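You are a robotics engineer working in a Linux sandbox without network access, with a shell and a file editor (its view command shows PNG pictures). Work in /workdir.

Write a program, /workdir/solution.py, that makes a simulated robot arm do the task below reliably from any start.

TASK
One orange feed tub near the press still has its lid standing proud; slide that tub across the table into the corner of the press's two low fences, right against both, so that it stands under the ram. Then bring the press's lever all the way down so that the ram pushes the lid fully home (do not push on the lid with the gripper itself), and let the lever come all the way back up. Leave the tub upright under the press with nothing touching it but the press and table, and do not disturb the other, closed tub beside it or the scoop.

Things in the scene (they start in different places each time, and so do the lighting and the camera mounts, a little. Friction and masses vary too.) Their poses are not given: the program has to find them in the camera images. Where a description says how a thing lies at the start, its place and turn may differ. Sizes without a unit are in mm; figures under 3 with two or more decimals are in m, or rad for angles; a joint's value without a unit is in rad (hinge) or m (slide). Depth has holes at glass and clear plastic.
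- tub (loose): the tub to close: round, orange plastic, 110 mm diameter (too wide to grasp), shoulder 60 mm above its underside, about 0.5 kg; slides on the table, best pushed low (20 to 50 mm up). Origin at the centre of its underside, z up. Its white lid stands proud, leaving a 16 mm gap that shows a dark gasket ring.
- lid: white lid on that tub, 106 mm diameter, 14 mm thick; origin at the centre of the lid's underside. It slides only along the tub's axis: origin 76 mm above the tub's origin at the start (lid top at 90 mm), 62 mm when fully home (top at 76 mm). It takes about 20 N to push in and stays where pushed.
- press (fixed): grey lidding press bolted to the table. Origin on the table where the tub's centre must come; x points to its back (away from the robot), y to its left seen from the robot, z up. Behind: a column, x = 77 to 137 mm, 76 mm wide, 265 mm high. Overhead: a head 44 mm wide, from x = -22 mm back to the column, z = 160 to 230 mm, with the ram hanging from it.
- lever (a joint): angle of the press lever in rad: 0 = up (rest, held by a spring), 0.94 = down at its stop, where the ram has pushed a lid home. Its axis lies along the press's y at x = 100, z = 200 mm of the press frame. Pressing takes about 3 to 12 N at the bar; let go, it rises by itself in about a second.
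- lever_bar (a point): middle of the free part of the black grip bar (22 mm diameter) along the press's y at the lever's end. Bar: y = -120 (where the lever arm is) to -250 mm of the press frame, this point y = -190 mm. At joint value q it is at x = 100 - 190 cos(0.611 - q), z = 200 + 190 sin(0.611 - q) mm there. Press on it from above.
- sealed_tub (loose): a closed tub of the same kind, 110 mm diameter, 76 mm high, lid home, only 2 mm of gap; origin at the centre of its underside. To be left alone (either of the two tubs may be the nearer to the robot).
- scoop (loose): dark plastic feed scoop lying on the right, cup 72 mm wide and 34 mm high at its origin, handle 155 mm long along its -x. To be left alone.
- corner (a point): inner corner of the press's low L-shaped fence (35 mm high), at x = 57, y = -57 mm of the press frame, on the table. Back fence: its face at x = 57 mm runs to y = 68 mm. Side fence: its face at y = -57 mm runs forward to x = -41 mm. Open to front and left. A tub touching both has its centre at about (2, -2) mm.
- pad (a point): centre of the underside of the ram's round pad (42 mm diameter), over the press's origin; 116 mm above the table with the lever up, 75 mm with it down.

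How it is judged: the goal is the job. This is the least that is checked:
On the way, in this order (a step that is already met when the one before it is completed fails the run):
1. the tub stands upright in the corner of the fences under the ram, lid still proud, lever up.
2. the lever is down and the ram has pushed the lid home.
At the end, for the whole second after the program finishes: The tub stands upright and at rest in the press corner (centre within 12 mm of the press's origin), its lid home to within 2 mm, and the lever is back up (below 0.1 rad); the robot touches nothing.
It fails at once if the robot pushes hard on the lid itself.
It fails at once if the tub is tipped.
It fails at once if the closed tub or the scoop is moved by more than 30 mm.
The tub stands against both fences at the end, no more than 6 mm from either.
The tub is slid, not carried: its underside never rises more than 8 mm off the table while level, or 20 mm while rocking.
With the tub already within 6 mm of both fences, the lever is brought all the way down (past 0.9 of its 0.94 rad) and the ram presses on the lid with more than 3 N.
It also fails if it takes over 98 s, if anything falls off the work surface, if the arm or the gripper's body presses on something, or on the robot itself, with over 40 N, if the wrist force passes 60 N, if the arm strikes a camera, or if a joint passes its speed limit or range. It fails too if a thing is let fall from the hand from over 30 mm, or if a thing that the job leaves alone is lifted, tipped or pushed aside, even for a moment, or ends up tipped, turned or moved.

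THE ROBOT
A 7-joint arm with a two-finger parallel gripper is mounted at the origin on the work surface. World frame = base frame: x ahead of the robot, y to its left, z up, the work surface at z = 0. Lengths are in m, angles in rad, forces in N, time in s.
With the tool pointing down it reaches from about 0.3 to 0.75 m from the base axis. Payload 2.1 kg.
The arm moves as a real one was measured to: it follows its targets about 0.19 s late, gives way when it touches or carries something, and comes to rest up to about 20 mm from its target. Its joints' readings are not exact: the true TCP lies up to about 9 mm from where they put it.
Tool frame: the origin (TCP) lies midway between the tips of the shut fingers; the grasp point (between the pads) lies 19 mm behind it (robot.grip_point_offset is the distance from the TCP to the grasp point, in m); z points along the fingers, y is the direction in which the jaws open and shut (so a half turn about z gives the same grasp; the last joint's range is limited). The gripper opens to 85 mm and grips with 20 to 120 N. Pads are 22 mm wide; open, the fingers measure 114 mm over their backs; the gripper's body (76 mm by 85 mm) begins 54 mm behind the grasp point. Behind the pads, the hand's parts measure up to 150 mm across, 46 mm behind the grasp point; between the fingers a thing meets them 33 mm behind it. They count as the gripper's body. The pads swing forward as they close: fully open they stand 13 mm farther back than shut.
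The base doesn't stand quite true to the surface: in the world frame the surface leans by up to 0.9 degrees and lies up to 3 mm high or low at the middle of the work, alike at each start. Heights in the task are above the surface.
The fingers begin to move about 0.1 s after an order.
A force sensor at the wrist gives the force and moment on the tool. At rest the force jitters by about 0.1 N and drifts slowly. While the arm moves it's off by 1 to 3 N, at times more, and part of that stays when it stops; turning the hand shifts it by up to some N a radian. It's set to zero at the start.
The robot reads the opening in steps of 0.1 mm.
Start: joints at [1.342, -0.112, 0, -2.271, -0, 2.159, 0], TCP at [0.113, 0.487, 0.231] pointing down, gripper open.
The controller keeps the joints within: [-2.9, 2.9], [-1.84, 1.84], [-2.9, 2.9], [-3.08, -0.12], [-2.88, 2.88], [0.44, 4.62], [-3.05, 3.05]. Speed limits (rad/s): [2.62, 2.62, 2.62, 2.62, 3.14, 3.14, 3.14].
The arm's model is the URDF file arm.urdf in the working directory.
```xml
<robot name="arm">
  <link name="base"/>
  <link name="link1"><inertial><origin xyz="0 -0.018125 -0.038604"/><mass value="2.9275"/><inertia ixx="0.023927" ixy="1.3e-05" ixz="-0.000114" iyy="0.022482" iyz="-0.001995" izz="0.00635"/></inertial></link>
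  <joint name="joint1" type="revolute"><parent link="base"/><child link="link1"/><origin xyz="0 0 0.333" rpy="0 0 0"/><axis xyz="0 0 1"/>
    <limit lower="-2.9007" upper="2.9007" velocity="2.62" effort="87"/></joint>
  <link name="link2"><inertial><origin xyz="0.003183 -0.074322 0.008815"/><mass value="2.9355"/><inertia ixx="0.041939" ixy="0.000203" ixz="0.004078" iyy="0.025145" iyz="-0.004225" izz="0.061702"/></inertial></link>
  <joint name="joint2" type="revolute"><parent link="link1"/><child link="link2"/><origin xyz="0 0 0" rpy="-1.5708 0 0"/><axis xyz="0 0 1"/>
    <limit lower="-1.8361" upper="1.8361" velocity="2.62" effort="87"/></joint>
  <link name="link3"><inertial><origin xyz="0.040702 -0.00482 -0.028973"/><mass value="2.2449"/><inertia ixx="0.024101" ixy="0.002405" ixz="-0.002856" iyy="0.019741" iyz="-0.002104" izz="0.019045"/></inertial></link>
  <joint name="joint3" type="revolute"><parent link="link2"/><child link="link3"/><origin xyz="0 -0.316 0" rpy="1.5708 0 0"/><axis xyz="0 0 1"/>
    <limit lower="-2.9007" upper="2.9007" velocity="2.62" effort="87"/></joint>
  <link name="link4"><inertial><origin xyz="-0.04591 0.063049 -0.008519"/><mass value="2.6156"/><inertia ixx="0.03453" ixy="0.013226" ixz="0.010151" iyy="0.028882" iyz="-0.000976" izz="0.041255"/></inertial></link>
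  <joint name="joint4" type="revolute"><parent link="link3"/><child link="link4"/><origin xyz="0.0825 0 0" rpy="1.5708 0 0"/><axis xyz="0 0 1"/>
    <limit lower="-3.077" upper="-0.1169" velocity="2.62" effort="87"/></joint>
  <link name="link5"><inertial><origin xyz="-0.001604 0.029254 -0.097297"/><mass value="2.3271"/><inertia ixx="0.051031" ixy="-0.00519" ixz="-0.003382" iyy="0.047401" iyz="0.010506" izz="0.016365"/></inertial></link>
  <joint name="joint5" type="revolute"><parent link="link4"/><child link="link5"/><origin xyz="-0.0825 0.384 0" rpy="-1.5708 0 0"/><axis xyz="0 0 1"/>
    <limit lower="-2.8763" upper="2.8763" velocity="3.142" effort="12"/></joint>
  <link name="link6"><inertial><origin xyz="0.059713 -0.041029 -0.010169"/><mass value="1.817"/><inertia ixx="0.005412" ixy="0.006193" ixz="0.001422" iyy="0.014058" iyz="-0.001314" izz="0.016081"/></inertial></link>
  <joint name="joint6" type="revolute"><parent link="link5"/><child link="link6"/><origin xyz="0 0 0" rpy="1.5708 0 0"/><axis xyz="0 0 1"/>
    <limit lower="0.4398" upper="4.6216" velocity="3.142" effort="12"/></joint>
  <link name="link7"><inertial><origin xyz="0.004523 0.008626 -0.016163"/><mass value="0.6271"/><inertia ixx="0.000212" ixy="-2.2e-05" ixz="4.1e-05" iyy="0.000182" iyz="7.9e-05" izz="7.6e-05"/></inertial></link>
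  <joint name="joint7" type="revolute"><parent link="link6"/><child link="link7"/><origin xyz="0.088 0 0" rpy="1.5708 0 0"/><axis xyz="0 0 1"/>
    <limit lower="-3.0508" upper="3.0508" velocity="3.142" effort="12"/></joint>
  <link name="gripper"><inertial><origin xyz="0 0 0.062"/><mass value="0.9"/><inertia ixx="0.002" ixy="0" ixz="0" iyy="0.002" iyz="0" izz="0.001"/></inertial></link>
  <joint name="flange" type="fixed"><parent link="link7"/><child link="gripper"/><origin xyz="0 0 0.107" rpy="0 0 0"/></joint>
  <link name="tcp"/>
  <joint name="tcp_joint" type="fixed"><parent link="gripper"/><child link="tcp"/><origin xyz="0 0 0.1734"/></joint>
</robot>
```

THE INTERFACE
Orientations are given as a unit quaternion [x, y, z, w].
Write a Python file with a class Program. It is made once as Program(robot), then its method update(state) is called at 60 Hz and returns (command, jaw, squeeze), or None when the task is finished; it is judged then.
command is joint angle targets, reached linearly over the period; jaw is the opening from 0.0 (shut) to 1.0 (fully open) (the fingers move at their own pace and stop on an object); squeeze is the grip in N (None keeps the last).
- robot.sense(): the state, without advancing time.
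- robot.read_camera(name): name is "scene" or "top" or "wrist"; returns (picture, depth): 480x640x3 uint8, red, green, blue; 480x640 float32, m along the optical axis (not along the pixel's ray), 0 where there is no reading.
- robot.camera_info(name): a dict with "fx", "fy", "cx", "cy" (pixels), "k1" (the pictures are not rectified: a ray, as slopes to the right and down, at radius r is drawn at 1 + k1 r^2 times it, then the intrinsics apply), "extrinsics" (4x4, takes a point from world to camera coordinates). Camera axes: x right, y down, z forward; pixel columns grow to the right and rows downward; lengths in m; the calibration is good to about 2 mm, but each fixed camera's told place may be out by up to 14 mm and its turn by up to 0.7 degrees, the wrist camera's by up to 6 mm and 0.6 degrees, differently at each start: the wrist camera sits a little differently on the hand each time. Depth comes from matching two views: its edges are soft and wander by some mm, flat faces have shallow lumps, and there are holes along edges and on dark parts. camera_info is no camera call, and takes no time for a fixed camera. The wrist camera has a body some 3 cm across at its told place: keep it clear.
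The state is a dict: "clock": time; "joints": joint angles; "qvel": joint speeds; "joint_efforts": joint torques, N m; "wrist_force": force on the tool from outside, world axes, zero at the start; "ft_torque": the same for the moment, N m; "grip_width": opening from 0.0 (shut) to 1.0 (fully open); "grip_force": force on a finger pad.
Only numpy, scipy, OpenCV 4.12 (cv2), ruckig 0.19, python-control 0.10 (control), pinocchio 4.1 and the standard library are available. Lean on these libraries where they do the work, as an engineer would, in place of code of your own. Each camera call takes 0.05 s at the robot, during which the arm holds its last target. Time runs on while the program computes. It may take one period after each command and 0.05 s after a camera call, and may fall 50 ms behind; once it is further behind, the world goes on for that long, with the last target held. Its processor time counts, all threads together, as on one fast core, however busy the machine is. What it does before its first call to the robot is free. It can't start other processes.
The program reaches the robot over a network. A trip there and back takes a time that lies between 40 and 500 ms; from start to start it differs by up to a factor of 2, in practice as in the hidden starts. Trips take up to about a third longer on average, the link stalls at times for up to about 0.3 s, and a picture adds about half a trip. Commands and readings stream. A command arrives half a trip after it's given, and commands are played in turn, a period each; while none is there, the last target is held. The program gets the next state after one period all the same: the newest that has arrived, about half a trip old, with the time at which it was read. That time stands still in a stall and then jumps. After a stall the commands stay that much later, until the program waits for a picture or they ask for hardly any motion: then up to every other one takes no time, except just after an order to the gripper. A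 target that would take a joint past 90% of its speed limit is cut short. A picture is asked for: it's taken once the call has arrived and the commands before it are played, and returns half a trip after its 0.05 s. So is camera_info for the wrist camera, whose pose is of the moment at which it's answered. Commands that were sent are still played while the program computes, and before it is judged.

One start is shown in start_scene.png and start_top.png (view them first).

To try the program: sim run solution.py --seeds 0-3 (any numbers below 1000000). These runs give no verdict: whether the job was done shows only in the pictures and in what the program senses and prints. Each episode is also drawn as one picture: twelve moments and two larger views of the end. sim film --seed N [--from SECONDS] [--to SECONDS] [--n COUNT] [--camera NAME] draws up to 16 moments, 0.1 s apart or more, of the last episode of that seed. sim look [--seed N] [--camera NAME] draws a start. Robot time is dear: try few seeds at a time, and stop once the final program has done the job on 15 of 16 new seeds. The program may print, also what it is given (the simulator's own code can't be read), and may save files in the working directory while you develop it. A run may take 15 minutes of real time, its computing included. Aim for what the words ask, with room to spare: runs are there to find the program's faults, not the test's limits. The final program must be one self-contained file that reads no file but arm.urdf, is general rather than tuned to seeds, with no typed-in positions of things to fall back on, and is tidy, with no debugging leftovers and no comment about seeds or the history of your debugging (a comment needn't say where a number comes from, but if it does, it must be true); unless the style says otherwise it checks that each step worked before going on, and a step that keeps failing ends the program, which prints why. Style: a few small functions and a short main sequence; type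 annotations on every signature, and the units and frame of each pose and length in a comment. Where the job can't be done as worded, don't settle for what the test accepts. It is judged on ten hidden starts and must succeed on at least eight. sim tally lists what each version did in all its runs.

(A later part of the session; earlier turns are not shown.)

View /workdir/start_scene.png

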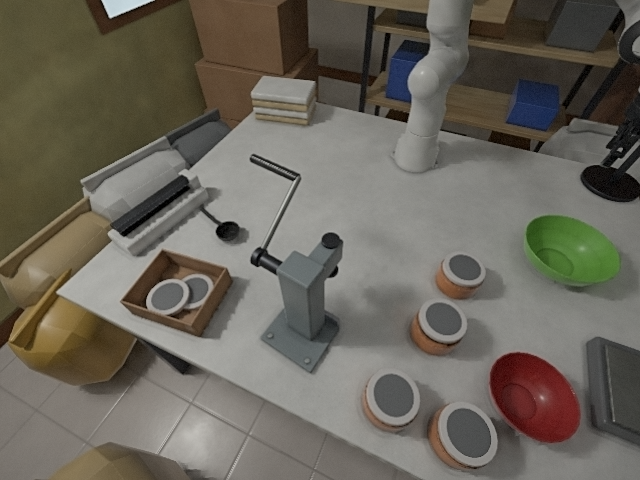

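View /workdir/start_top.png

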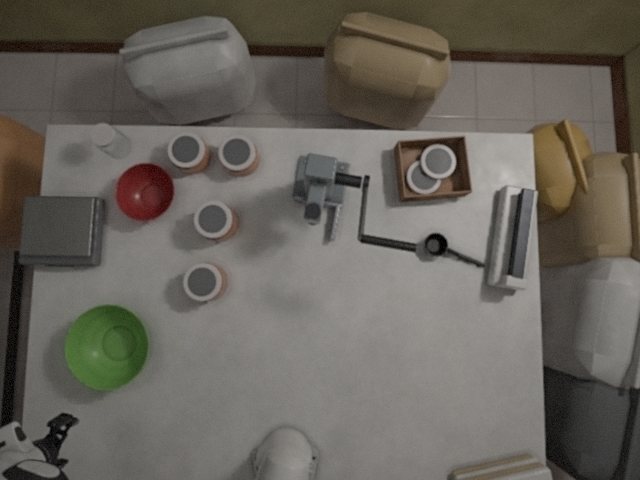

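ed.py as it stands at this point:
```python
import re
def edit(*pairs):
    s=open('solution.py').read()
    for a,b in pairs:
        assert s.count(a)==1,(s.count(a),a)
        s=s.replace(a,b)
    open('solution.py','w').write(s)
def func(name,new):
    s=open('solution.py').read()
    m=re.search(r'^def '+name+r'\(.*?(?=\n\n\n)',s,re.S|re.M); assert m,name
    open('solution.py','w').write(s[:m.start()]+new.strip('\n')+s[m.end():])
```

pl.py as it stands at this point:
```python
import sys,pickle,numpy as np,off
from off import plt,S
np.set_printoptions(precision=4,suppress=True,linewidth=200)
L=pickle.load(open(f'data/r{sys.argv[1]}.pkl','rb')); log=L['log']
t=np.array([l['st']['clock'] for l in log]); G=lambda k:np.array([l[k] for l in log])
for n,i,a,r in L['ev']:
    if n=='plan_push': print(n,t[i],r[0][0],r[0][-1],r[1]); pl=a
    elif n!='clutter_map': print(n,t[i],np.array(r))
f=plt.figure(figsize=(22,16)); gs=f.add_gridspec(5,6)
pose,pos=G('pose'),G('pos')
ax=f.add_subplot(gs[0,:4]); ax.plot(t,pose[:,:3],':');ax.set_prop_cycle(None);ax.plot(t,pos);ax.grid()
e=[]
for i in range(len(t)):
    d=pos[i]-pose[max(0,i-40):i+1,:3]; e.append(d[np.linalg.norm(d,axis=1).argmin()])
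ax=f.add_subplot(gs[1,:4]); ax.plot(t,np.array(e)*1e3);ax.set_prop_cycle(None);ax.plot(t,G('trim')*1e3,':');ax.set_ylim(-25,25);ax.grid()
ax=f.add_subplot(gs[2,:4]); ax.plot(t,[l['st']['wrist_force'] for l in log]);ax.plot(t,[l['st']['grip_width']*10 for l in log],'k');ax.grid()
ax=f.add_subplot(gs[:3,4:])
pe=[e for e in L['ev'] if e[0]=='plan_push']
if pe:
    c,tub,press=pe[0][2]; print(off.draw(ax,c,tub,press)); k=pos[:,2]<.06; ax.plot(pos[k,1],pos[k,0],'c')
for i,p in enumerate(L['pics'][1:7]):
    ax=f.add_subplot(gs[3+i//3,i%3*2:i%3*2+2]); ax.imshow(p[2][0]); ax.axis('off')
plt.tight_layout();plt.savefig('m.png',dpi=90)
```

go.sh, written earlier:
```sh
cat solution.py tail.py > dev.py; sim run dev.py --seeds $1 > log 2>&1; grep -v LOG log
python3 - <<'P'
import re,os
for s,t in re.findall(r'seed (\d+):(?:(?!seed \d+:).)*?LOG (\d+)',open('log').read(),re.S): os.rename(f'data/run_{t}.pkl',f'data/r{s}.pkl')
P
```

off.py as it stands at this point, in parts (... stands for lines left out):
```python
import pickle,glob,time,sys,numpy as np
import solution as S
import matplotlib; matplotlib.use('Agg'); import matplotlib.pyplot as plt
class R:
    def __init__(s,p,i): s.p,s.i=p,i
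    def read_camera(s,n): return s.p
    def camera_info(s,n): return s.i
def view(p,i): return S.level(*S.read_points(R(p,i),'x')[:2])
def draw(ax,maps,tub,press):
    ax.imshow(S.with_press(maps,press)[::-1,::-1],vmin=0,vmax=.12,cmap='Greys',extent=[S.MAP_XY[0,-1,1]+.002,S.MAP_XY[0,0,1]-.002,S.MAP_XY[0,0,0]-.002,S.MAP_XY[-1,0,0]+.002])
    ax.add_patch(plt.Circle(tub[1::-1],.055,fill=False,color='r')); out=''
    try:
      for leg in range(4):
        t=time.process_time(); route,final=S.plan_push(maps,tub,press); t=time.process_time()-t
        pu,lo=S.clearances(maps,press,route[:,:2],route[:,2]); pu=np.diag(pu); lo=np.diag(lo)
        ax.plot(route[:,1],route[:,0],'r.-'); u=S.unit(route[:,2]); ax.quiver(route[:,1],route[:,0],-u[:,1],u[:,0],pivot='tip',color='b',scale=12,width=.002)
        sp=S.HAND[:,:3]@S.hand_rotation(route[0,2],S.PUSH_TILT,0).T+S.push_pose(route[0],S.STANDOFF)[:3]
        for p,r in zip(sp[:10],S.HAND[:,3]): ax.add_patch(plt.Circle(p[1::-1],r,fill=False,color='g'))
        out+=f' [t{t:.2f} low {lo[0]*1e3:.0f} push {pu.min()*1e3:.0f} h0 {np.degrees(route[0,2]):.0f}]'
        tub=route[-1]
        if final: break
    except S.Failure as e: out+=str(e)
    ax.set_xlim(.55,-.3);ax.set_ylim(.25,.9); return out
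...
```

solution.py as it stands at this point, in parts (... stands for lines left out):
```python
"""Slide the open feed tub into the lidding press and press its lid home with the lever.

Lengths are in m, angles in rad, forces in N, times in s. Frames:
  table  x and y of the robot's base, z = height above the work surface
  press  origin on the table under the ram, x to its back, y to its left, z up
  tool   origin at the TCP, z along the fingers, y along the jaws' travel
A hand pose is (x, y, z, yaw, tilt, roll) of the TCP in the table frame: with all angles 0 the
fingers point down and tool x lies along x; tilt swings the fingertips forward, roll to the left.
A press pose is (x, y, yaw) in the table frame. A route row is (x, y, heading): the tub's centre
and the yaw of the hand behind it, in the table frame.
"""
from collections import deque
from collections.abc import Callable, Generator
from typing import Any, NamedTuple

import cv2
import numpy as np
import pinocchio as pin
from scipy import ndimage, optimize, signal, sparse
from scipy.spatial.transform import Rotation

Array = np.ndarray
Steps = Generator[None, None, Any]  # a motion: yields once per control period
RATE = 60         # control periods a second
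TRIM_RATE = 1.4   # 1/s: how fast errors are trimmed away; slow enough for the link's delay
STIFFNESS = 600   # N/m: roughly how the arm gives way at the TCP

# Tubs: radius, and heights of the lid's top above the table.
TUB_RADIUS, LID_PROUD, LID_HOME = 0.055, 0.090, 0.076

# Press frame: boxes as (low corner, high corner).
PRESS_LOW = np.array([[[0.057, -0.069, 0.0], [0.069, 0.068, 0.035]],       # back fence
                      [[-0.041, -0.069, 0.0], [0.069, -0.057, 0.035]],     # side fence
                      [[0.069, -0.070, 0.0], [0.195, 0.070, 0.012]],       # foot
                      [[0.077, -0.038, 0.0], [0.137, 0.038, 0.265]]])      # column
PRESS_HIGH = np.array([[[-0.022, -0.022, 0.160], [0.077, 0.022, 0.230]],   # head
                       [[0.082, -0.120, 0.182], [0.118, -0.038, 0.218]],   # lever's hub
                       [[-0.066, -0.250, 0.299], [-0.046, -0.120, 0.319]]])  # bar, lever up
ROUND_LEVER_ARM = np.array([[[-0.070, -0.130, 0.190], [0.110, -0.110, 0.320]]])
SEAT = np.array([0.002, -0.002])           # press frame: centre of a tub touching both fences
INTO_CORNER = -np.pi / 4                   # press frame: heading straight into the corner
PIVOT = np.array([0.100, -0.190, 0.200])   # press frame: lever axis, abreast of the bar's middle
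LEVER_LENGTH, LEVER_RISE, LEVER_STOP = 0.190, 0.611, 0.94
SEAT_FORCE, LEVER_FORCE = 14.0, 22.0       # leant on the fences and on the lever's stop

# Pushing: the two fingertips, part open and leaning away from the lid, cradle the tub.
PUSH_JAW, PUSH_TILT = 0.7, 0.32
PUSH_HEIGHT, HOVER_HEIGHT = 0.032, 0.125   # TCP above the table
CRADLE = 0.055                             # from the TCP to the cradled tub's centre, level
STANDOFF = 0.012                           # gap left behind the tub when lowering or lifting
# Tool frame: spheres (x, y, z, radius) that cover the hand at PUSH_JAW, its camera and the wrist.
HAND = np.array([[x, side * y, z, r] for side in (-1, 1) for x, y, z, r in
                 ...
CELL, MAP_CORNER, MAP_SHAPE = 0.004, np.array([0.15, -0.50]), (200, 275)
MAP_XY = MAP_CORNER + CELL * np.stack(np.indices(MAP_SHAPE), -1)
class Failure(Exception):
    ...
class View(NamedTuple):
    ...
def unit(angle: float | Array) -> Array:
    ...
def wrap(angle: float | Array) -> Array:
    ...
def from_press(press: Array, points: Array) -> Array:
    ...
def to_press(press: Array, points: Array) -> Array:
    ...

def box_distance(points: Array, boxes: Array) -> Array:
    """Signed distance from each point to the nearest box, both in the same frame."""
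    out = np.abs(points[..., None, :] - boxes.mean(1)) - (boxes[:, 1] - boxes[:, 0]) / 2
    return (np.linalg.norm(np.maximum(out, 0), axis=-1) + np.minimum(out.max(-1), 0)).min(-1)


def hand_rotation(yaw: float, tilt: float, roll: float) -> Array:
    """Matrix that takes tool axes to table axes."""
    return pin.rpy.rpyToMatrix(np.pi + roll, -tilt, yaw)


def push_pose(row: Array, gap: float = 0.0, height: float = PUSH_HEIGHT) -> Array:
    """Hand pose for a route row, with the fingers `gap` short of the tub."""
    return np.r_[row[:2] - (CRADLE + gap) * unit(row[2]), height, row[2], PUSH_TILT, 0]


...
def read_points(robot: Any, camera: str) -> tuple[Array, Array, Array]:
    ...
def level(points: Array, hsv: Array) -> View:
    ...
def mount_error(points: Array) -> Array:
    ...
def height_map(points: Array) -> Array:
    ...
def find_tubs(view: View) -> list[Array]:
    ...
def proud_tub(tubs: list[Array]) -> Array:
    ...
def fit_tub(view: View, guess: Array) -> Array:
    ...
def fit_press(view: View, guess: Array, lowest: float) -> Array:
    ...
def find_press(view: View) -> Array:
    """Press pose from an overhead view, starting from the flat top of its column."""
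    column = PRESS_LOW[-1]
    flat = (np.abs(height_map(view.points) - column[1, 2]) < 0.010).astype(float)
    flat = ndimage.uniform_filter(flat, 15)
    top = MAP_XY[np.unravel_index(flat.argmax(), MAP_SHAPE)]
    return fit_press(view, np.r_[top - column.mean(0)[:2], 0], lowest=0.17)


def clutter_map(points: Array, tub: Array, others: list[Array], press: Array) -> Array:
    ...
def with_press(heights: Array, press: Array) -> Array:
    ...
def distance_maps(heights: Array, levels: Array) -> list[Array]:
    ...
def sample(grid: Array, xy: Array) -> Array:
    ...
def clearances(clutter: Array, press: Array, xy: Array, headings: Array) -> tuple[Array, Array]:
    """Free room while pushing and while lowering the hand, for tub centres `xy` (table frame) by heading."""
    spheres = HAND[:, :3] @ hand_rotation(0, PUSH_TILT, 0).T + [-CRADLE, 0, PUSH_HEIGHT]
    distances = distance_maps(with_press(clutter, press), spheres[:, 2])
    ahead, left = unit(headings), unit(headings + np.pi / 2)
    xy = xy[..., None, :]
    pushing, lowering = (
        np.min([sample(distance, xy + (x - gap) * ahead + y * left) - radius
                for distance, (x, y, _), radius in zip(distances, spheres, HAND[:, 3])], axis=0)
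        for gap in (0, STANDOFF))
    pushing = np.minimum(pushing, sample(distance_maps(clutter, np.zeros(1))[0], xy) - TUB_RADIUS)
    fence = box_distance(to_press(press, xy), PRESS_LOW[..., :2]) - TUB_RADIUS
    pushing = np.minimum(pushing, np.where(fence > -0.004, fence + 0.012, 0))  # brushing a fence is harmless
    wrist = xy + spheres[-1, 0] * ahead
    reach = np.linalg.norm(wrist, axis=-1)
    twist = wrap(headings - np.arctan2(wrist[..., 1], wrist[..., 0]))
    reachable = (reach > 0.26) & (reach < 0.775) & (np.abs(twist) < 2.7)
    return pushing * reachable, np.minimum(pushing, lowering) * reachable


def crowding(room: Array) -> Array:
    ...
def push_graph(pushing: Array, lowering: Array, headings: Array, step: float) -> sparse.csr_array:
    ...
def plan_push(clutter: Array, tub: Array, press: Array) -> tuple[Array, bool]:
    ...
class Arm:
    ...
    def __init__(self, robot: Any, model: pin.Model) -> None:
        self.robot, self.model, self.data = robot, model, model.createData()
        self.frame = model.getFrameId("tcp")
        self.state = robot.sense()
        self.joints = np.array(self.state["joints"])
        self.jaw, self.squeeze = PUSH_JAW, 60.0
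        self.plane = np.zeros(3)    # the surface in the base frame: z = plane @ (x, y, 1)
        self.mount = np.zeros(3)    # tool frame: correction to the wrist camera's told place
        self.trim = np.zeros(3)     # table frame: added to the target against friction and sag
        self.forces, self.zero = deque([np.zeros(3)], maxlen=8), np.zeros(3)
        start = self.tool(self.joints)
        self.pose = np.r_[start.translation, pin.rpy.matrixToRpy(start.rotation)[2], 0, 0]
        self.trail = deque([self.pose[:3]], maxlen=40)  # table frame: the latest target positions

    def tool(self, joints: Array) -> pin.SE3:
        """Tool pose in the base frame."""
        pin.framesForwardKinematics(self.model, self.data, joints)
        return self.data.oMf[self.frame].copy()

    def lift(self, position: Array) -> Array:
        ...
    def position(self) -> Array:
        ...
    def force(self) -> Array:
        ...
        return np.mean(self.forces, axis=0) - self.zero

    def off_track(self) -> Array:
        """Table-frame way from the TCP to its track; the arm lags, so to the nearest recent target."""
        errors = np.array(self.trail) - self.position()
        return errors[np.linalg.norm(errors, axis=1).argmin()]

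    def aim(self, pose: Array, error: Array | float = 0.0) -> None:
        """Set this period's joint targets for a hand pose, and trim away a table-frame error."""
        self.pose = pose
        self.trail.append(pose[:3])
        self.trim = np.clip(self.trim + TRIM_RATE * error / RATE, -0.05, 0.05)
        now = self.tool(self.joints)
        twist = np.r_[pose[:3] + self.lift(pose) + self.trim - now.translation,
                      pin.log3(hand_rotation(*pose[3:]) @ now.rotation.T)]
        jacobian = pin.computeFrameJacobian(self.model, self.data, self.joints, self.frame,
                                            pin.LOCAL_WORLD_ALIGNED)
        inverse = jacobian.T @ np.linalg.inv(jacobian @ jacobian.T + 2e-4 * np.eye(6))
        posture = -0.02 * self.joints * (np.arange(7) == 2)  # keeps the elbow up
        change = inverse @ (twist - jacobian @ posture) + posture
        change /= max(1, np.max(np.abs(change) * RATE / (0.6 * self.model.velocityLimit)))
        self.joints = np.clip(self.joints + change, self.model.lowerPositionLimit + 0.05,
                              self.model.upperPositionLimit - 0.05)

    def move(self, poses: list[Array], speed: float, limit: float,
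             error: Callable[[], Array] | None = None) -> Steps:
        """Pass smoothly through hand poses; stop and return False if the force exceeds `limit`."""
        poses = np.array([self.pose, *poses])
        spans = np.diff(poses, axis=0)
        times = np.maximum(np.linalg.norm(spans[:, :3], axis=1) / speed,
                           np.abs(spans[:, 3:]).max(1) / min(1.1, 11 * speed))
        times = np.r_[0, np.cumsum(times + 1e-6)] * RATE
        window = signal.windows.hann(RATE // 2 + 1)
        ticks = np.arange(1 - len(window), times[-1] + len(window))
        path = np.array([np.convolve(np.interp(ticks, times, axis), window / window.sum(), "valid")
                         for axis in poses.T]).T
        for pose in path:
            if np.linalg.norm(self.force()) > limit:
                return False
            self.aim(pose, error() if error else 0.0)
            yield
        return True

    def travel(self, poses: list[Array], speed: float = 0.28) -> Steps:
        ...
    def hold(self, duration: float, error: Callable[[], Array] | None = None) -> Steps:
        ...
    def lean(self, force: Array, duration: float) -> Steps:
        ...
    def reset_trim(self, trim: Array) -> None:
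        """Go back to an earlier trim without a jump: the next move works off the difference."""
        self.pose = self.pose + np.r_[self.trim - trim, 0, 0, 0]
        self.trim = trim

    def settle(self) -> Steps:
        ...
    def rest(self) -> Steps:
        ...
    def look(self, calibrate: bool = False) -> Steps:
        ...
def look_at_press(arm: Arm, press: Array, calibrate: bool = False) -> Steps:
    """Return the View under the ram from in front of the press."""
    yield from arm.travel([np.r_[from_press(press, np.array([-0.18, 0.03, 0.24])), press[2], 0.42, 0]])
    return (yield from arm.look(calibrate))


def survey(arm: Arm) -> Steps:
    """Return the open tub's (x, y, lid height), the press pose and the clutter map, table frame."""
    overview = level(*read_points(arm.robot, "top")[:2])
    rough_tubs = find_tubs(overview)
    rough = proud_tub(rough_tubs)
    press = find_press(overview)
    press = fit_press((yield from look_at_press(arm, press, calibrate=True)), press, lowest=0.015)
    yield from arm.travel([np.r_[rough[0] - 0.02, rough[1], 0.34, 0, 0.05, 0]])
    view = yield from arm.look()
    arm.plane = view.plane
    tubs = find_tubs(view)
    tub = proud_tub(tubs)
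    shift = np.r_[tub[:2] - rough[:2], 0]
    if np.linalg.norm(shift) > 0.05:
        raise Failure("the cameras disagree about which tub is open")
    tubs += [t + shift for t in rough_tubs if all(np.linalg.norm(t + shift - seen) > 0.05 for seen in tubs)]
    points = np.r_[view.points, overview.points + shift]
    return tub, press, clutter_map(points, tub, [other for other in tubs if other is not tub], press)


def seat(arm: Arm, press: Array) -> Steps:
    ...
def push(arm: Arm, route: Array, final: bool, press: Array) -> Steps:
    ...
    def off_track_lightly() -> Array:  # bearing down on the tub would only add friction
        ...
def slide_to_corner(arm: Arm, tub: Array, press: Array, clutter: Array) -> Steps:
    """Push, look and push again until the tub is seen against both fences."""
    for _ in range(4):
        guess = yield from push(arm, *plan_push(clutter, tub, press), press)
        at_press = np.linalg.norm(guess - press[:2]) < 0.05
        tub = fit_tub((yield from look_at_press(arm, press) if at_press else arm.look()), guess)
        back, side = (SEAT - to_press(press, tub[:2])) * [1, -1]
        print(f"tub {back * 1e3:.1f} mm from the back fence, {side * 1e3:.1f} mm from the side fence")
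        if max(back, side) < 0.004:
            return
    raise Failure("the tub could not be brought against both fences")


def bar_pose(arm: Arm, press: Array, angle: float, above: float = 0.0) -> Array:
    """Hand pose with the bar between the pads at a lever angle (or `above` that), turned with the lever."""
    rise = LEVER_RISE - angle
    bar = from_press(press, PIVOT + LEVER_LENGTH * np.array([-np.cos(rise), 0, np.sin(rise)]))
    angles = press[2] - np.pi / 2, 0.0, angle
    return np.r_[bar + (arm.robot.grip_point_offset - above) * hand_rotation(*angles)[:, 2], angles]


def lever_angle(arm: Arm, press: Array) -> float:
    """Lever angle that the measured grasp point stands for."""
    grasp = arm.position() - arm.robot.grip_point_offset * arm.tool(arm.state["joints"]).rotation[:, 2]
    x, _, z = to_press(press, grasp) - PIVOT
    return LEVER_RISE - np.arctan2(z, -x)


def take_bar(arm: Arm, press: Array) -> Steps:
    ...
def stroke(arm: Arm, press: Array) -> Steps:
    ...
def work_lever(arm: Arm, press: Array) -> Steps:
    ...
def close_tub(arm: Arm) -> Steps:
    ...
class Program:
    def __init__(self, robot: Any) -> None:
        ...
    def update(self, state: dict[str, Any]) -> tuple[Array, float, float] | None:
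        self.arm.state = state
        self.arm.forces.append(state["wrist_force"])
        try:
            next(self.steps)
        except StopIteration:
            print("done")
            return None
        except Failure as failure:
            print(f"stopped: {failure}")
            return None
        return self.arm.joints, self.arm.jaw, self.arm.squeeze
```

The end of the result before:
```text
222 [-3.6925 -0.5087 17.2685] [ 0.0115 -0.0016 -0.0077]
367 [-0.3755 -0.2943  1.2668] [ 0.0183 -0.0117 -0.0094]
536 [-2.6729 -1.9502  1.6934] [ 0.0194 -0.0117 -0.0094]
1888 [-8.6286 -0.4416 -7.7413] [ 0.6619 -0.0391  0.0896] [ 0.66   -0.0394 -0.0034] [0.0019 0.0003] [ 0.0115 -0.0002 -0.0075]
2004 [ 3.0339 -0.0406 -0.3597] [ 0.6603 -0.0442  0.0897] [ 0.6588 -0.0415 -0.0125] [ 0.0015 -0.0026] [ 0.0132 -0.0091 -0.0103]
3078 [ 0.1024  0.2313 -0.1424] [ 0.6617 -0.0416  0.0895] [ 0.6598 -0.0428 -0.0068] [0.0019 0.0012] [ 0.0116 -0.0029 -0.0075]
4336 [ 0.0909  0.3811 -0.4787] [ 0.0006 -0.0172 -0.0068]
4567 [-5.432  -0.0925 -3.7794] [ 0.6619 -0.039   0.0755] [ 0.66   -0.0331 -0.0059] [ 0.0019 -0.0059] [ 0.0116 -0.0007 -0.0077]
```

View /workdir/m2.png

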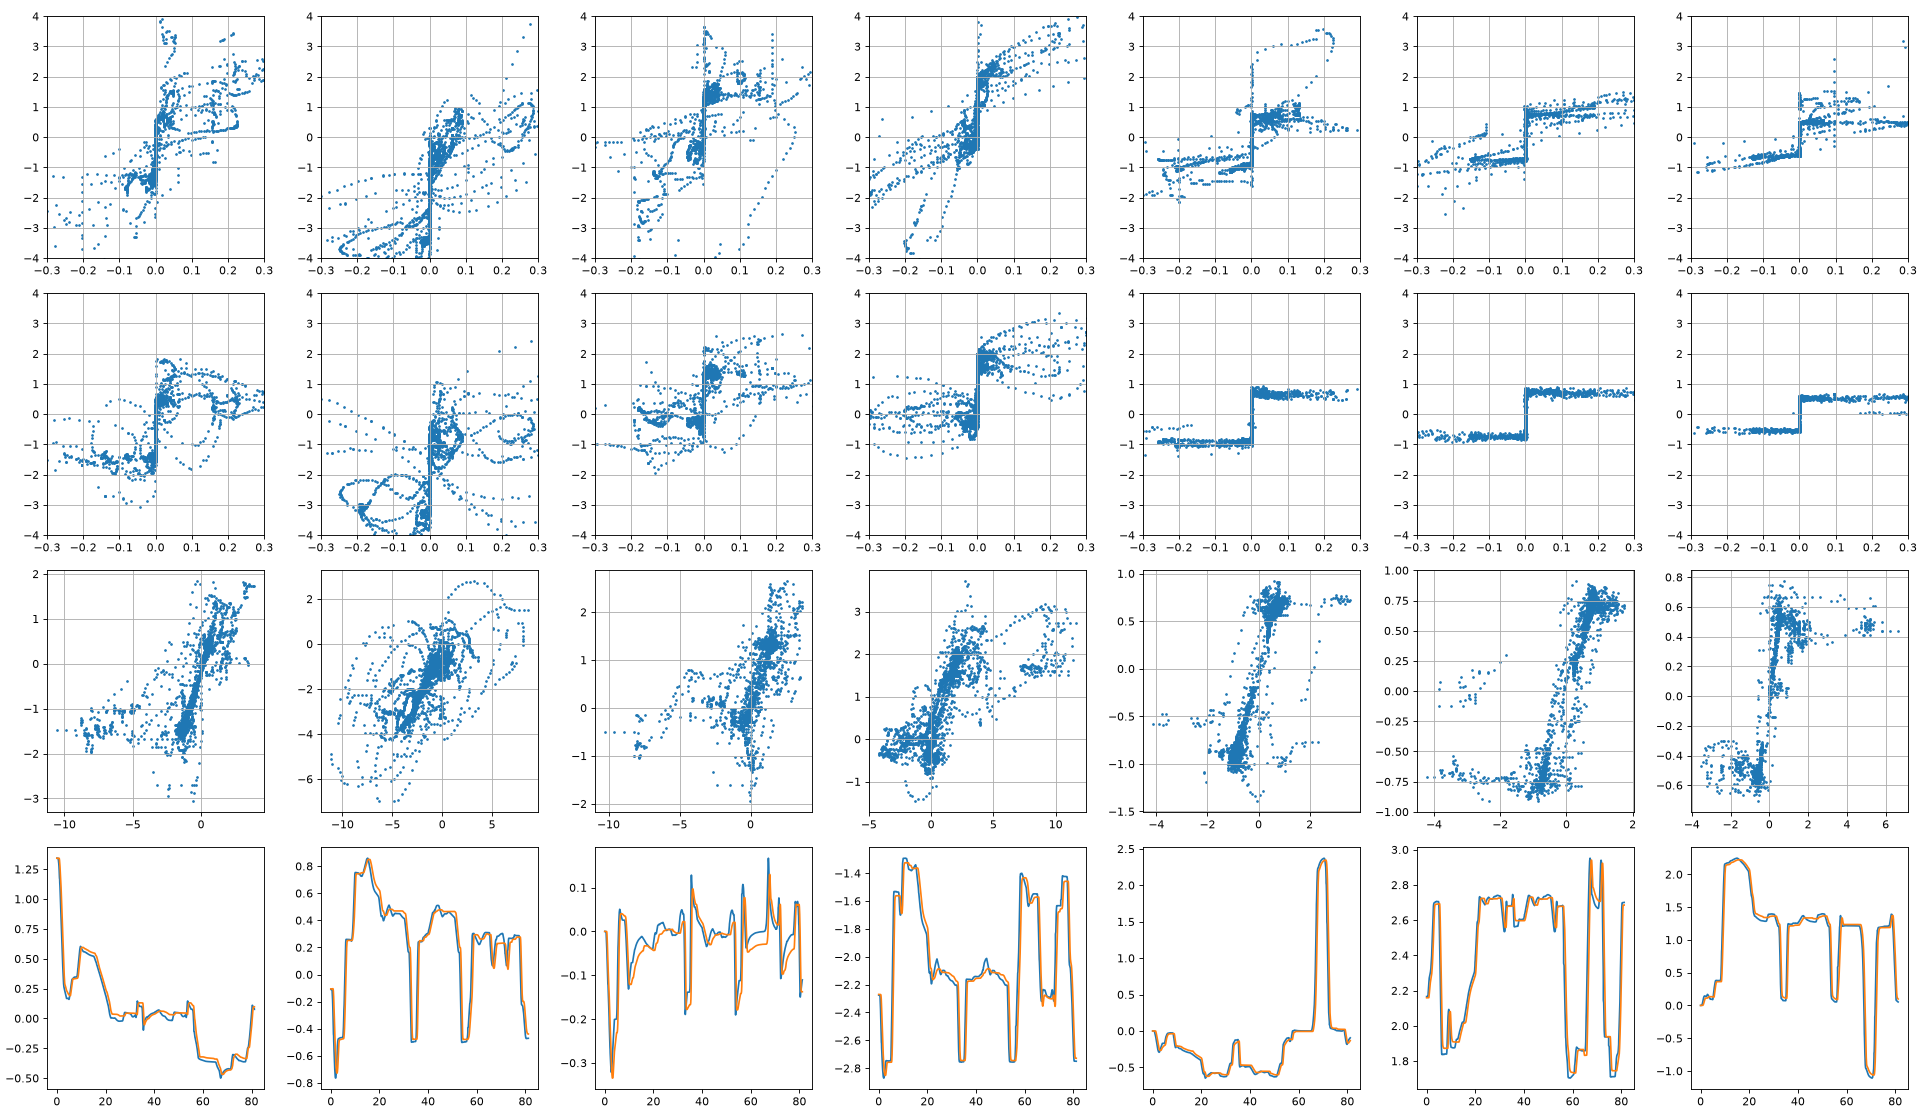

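```bash
cd /workdir; export OMP_NUM_THREADS=1 OPENBLAS_NUM_THREADS=1
python3 - <<'E'
import pickle,numpy as np,off,kin,pinocchio as pin
from off import S,plt
from scipy.optimize import least_squares
np.set_printoptions(precision=3,suppress=True,linewidth=200)
R=pickle.load(open('data/r4.pkl','rb')); L=R['log']
q=np.array([l['st']['joints'] for l in L]); qd=np.array([l['q'] for l in L]); v=np.array([l['st']['qvel'] for l in L]);ef=np.array([l['st']['joint_efforts'] for l in L]);F=np.array([l['st']['wrist_force'] for l in L])
g=np.array([pin.computeGeneralizedGravity(kin.M,kin.D,x).copy() for x in q])
FL=kin.M.getFrameId('gripper');A=[];b=[]
for i in range(40,len(q)):
    if abs(qd[i-30:i]-qd[i]).max()<.012 and abs(v[i]).max()<.03:
        J=pin.computeFrameJacobian(kin.M,kin.D,q[i],FL,pin.LOCAL_WORLD_ALIGNED);e=qd[i-15]-q[i]
        A.append(np.c_[np.diag(e),J[:3].T@J[:3]@e,J[3:].T@J[3:]@e,np.eye(7)]);b.append(ef[i]-g[i])
A=np.vstack(A);b=np.concatenate(b);x=np.linalg.lstsq(A,b,rcond=None)[0];print(len(b)//7,x,np.std(A@x-b))
free=np.linalg.norm(F,axis=1)<2
for j in range(7):
    p,n=(np.median((ef-g)[free&(s*v[:,j]>.01)&(s*v[:,j]<.15),j]) for s in (1,-1)); print(j,round((p-n)/2,2),round((p+n)/2,2))
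f,a=plt.subplots(2,3,figsize=(21,14));press=np.array([.6596,-.0412,-.0088])
for c,k in enumerate((1,4,8)):
    n,i,p,info,st=R['pics'][k];b=kin.fk(st['joints'])
    pts,hsv,_=S.read_points(off.R(p,info),'');l=(pts-b[:3,3])@b[:3,:3];k=(l[:,2]>.008)|(abs(l[:,0])>.05)
    P=S.to_press(press,S.level(pts[k]+b[:3,:3]@[.0027,.001,0],hsv[k]).points);P=P[(P[:,2]>.008)&(abs(P[:,1])<.12)]
    P=P[np.argsort(P[:,2])]
    a[0,c].scatter(P[:,1],P[:,0],c=P[:,2],s=2,cmap='turbo');a[1,c].scatter(P[:,1],P[:,2],c=P[:,0],s=2,cmap='turbo')
    for B in np.r_[S.PRESS_LOW,S.PRESS_HIGH[:1]]:
        d=B[1]-B[0];a[0,c].add_patch(plt.Rectangle(B[0,[1,0]],d[1],d[0],fill=False));a[1,c].add_patch(plt.Rectangle(B[0,[1,2]],d[1],d[2],fill=False))
    a[0,c].set_aspect(1);a[1,c].set_aspect(1)
plt.tight_layout();plt.savefig('m2.png',dpi=80)
E
```

View /workdir/m2.png

```text
540 [ 38.012  26.3    47.658  23.989  33.165  24.901  10.643 397.743  13.353  -0.157  -0.046  -0.019  -0.048  -0.026   0.025   0.05 ] 0.09604502196864571
0 0.95 -0.48
1 1.24 -2.04
2 0.78 0.54
3 1.05 0.71
4 0.78 -0.13
5 0.74 0.0
6 0.54 0.0
```

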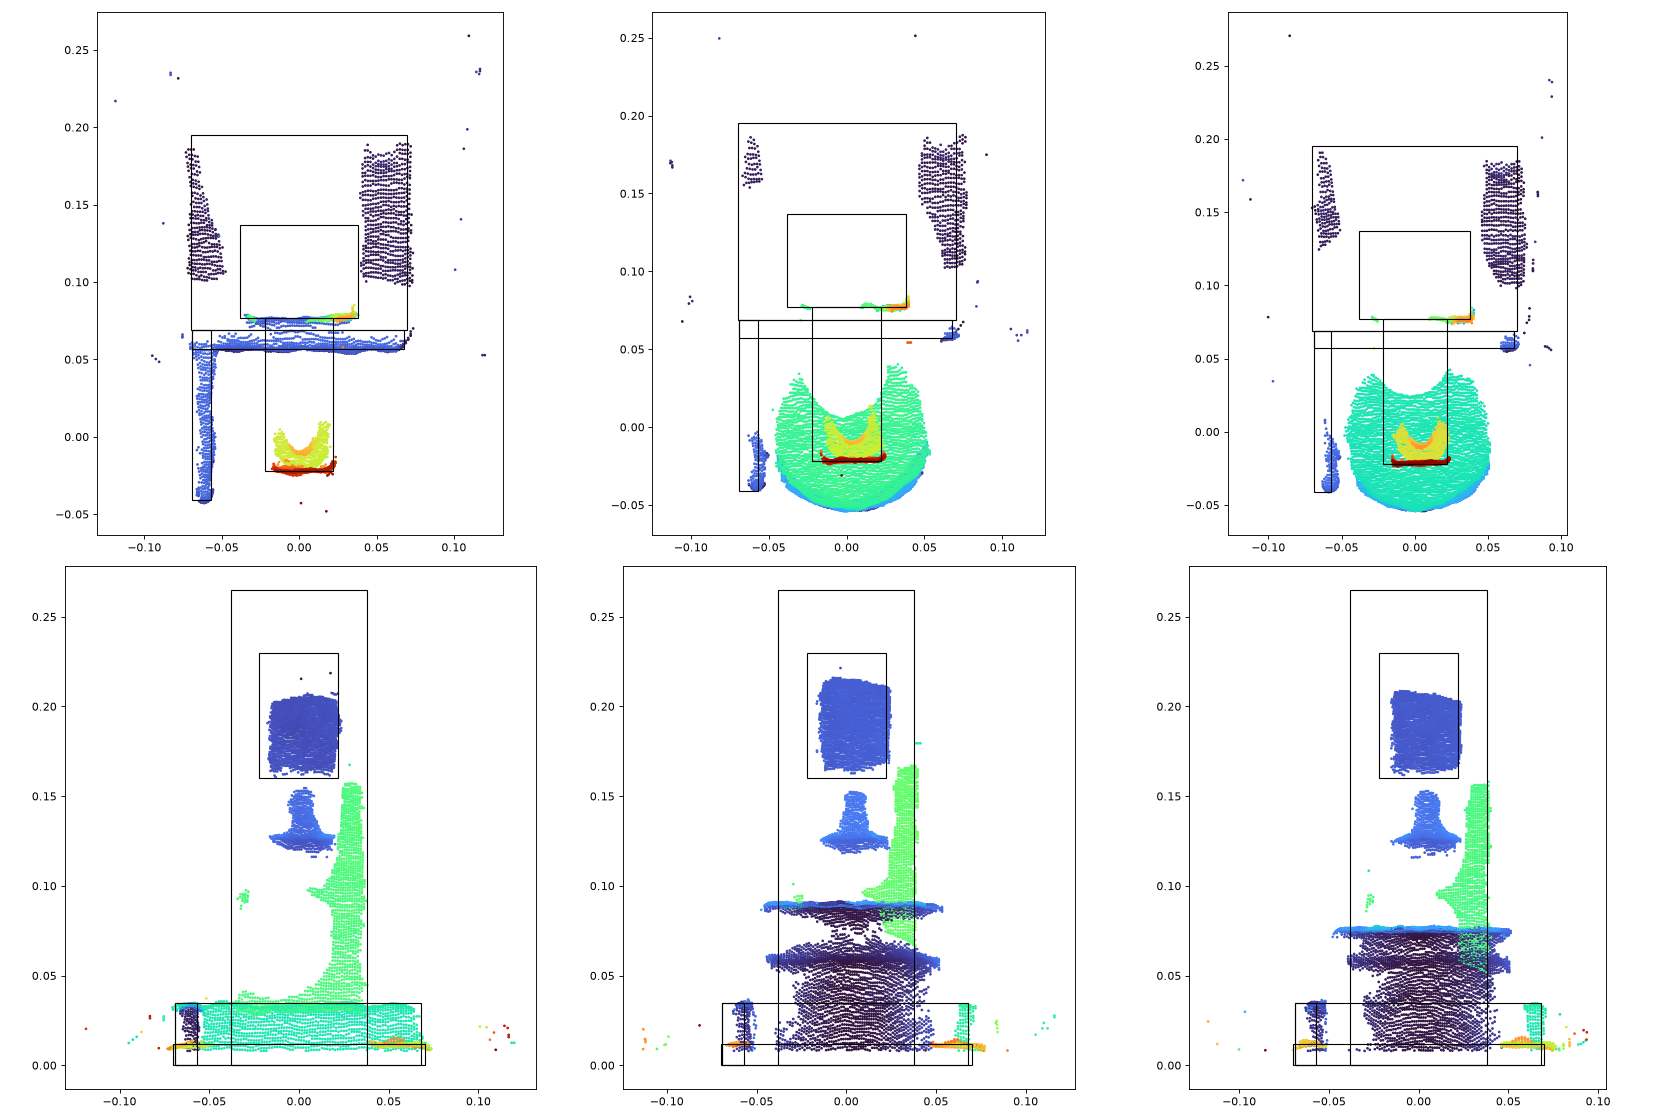

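```bash
cd /workdir; export OMP_NUM_THREADS=1 OPENBLAS_NUM_THREADS=1
python3 - <<'E'
from ed import *
s=open('solution.py').read()
a=s.index('    def aim(self'); b=s.index('    def move(self')
s=s[:a]+'''    def jacobian(self, frame: str) -> Array:
        """Jacobian of a frame at the joint targets, base axes."""
        return pin.computeFrameJacobian(self.model, self.data, self.joints, self.model.getFrameId(frame),
                                        pin.LOCAL_WORLD_ALIGNED)

    def aim(self, pose: Array, error: Array | float = 0.0) -> None:
        """Set this period's joint targets for a hand pose, and trim away a table-frame error."""
        self.pose = pose
        self.trail.append(pose[:3])
        self.trim = np.clip(self.trim + TRIM_RATE * error / RATE, -0.05, 0.05)
        now, jacobian = self.tool(self.joints), self.jacobian("tcp")
        twist = np.r_[pose[:3] + self.lift(pose) + self.trim - now.translation,
                      pin.log3(hand_rotation(*pose[3:]) @ now.rotation.T)]
        inverse = jacobian.T @ np.linalg.inv(jacobian @ jacobian.T + 2e-4 * np.eye(6))
        change = inverse @ twist
        elbow_up = -min(0.05, 4 * np.linalg.norm(change)) * self.joints * (np.arange(7) == 2)
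        change += elbow_up - inverse @ jacobian @ elbow_up
        change /= max(1, np.max(np.abs(change) * RATE / (0.6 * self.model.velocityLimit)))
        self.sense += (np.sign(change) - self.sense) * np.minimum(np.abs(change) / 0.003, 0.15)
        self.joints = np.clip(self.joints + change, self.model.lowerPositionLimit + 0.08,
                              self.model.upperPositionLimit - 0.08)

    def command(self) -> Array:
        """The joint targets, led by most of what friction will hold the joints back."""
        jacobian = self.jacobian("gripper")
        stiffness = np.diag(JOINT_STIFFNESS) + jacobian.T @ np.diag(FLANGE_STIFFNESS) @ jacobian
        return self.joints + np.linalg.solve(stiffness, 0.85 * JOINT_FRICTION * self.sense)

'''+s[b:]
open('solution.py','w').write(s)
edit(('''STIFFNESS = 600   # N/m: roughly how the arm gives way at the TCP
''','''STIFFNESS = 600   # N/m: roughly how the arm gives way at the TCP
# The arm's springs (N m/rad; N/m at the flange) and friction (N m), fitted to its joint torques.
JOINT_STIFFNESS, FLANGE_STIFFNESS = [38, 26, 48, 24, 33, 25, 11], [400, 400, 400, 13, 13, 13]
JOINT_FRICTION = np.array([0.95, 1.24, 0.78, 1.05, 0.78, 0.74, 0.54])
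'''),
('''        self.frame = model.getFrameId("tcp")
''',''),('self.data.oMf[self.frame]','self.data.oMf[self.model.getFrameId("tcp")]'),
('''        self.jaw, self.squeeze = PUSH_JAW, 60.0
''','''        self.sense = np.zeros(7)    # -1 to 1: the way each joint last moved
        self.jaw = PUSH_JAW
'''),
('self.arm.joints, self.arm.jaw, self.arm.squeeze','self.arm.command(), self.arm.jaw, SQUEEZE'),
("SEAT_FORCE, LEVER_FORCE = 14.0, 22.0       # leant on the fences and on the lever's stop\n","SEAT_FORCE, LEVER_FORCE = 14.0, 21.0       # leant on the fences and on the lever's stop\nSQUEEZE = 30.0                             # holds the bar, yet lets it turn between the pads\n"),
('(x, y, z, yaw, tilt, roll) of the TCP in the table frame: with all angles 0','(x, y, z, yaw, tilt) of the TCP in the table frame: with both angles 0'),
('forward, roll to the left.','along tool x.'),
('tilt: float, roll: float)','tilt: float)'),('np.pi + roll, -tilt','np.pi, -tilt'),
('row[2], PUSH_TILT, 0]','row[2], PUSH_TILT]'),('hand_rotation(0, PUSH_TILT, 0)','hand_rotation(0, PUSH_TILT)'),
('(start.rotation)[2], 0, 0]','(start.rotation)[2], 0]'),('self.trim - trim, 0, 0, 0]','self.trim - trim, 0, 0]'),
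('np.array([-0.18, 0.03, 0.24])), press[2], 0.42, 0]','np.array([-0.14, 0.11, 0.23])), press[2] - 0.62, 0.42]'),
('0.34, 0, 0.05, 0]','0.34, 0, 0.05]'),
('from in front of the press.','from the open side of the fences.'),
('''    angles = press[2] - np.pi / 2, 0.0, angle
    return np.r_[bar + (arm.robot.grip_point_offset - above) * hand_rotation(*angles)[:, 2], angles]''',
'''    return np.r_[bar + [0, 0, above - arm.robot.grip_point_offset], press[2] - np.pi / 2, 0]'''),
('(or `above` that), turned with the lever.','(or `above` that).'),
('''    grasp = arm.position() - arm.robot.grip_point_offset * arm.tool(arm.state["joints"]).rotation[:, 2]
    x, _, z = to_press(press, grasp) - PIVOT''','''    x, _, z = to_press(press, arm.position() + [0, 0, arm.robot.grip_point_offset]) - PIVOT'''),
('from scipy.spatial.transform import Rotation\n',''),
('''    return fit_press(view, np.r_[top - column.mean(0)[:2], 0], lowest=0.17)''','''    return fit_press(view.points[view.points[:, 2] > 0.17], np.r_[top - column.mean(0)[:2], 0], 0.024)'''),
('fit_press((yield from look_at_press(arm, press, calibrate=True)), press, lowest=0.015)','fit_press((yield from look_at_press(arm, press, calibrate=True)).points, press, 0.056)'),
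('''        at_press = np.linalg.norm(guess - press[:2]) < 0.05
        tub = fit_tub((yield from look_at_press(arm, press) if at_press else arm.look()), guess)
''','''        if np.linalg.norm(guess - press[:2]) > 0.05:
            tub = fit_tub((yield from arm.look()), guess)
            continue
        view = yield from look_at_press(arm, press)
        tub = fit_tub(view, guess)
        beside = np.linalg.norm(view.points[:, :2] - tub[:2], axis=1) > TUB_RADIUS + 0.003
        press = fit_press(view.points[beside | (view.points[:, 2] > 0.1)], press, 0.0)
'''),
)
func('fit_press','''
def fit_press(points: Array, guess: Array, search: float) -> Array:
    """Press pose that best lays its boxes on table-frame points, sought within `search` of `guess`."""
    boxes = np.r_[PRESS_LOW, PRESS_HIGH]
    points = points[points[:, 2] > 0.018]
    points = points[box_distance(to_press(guess, points), boxes) < search + 0.02]
    points = points[::len(points) // 2500 + 1]
    shifts = np.arange(-search, search + 0.004, 0.008)
    press = min((guess + [x, y, 0] for x in shifts for y in shifts),
                key=lambda p: np.abs(box_distance(to_press(p, points[::6]), boxes)).clip(max=0.015).sum())
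    for band in (0.02, 0.006):
        near = points[np.abs(box_distance(to_press(press, points), boxes)) < band]
        if len(near) < 200:
            raise Failure("the press is not in view")
        press = optimize.least_squares(lambda p: box_distance(to_press(p, near), boxes), press,
                                       loss="cauchy", f_scale=band / 4, x_scale=[1, 1, 8], max_nfev=15).x
    return press
''')
E
sed -i 's/S.PUSH_TILT,0)/S.PUSH_TILT)/' off.py; python3 off.py | cut -c1-75
bash go.sh 6; python3 pl.py 6
```

View /workdir/m.png

```text
data/s000.pkl 0.35 [78. 90. 77. 78.] [ 0.631 -0.078 -0.105]  [t0.48 low 32 
data/s001.pkl 0.31 [73. 88. 76. 75.] [0.591 0.033 0.088]  [t0.43 low 6 push
data/s002.pkl 0.33 [76. 90. 76. 75.] [ 0.618 -0.137 -0.085]  [t0.49 low 20 
data/s003.pkl 0.29 [76. 91. 75. 77.] [ 0.593 -0.103  0.1  ]  [t0.53 low 37 
data/s004.pkl 0.33 [76. 90. 75. 76.] [ 0.653 -0.021  0.013]  [t0.51 low 49 
data/s005.pkl 0.27 [89. 75. 75. 74.] [ 0.623 -0.064 -0.023]  [t0.42 low 33 
data/s006.pkl 0.24 [90. 75. 77. 77.] [ 0.636 -0.05  -0.02 ]  [t0.45 low 28 
data/s007.pkl 0.26 [78. 91. 77. 79.] [ 0.644 -0.09  -0.159]  [t0.43 low 40 
data/s008.pkl 0.26 [89. 75. 77. 76.] [ 0.603 -0.041 -0.012]  [t0.49 low 32 
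data/s009.pkl 0.26 [88. 77. 78. 77.] [ 0.633 -0.107  0.013]  [t0.48 low 28 
data/s010.pkl 0.35 [75. 90. 75. 75.] [ 0.625 -0.096 -0.136]  [t0.48 low 46 
data/s011.pkl 0.27 [89. 76. 75. 75.] [ 0.6   -0.081 -0.16 ]  [t0.63 low 22 
data/s012.pkl 0.25 [79. 91. 75. 75.] [ 0.602  0.044 -0.089]  [t0.48 low 42 
data/s013.pkl 0.30 [77. 88. 78. 76.] [ 0.669 -0.05   0.024]  [t0.53 low 19 
data/s014.pkl 0.28 [90. 75. 77. 78.] [ 0.656 -0.042  0.049]  [t0.50 low 28 
data/s015.pkl 0.27 [92. 78. 77. 77.] [ 0.641 -0.01  -0.161]  [t0.53 low 37 
data/s016.pkl 0.26 [90. 77. 77. 77.] [ 0.627 -0.16   0.016]  [t0.56 low 35 
data/s017.pkl 0.35 [91. 77. 77. 78.] [ 0.616 -0.055  0.026]  [t0.52 low 96 
data/s018.pkl 0.37 [91. 75. 77. 76.] [ 0.65  -0.006 -0.078]  [t0.47 low 17 
data/s019.pkl 0.28 [89. 75. 76. 75.] [ 0.628  0.011 -0.038]  [t0.55 low 47 
seed 6: ran (68.03 s, 1.24 s of it while the program computed)
  peaks (forces smoothed over 0.04 s; joint_speed as a share of its limit): {'wrist_N': 23.87, 'joint_speed': 0.6}
  printed:
    tub -0.1 mm from the back fence, -0.2 mm from the side fence
    lever turned 0.96 rad under 22 N
    lid's top at 75.9 mm
    done
seed 6 drawn, picture: /workdir/pics/film_24_6.png
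1 run
find_tubs 0.0 [[0.5067 0.2076 0.0911]
 [0.5849 0.0901 0.0748]
 [0.8458 0.3449 0.0771]
 [0.8608 0.1729 0.0777]]
fit_press 0.0 [ 0.6339 -0.0639  0.0016]
mount_error 4.0083 [0.0015 0.0029 0.    ]
fit_press 4.0083 [ 0.6468 -0.0622  0.0044]
find_tubs 6.725 [[0.5215 0.2019 0.0906]
 [0.595  0.0834 0.076 ]
 [0.8605 0.3392 0.0771]
 [0.8755 0.1672 0.0777]]
plan_push 6.725 [ 0.5215  0.2019 -1.5664] [ 0.646  -0.0614  0.0044] True
fit_tub 10.4833 [0.519  0.2079 0.0902]
fit_tub 40.6083 [ 0.6489 -0.0647  0.0902]
fit_press 40.6083 [ 0.6468 -0.0625  0.0028]
fit_tub 65.7667 [ 0.6489 -0.065   0.0759]
 [t0.48 low 28 push 15 h0 -90]
```

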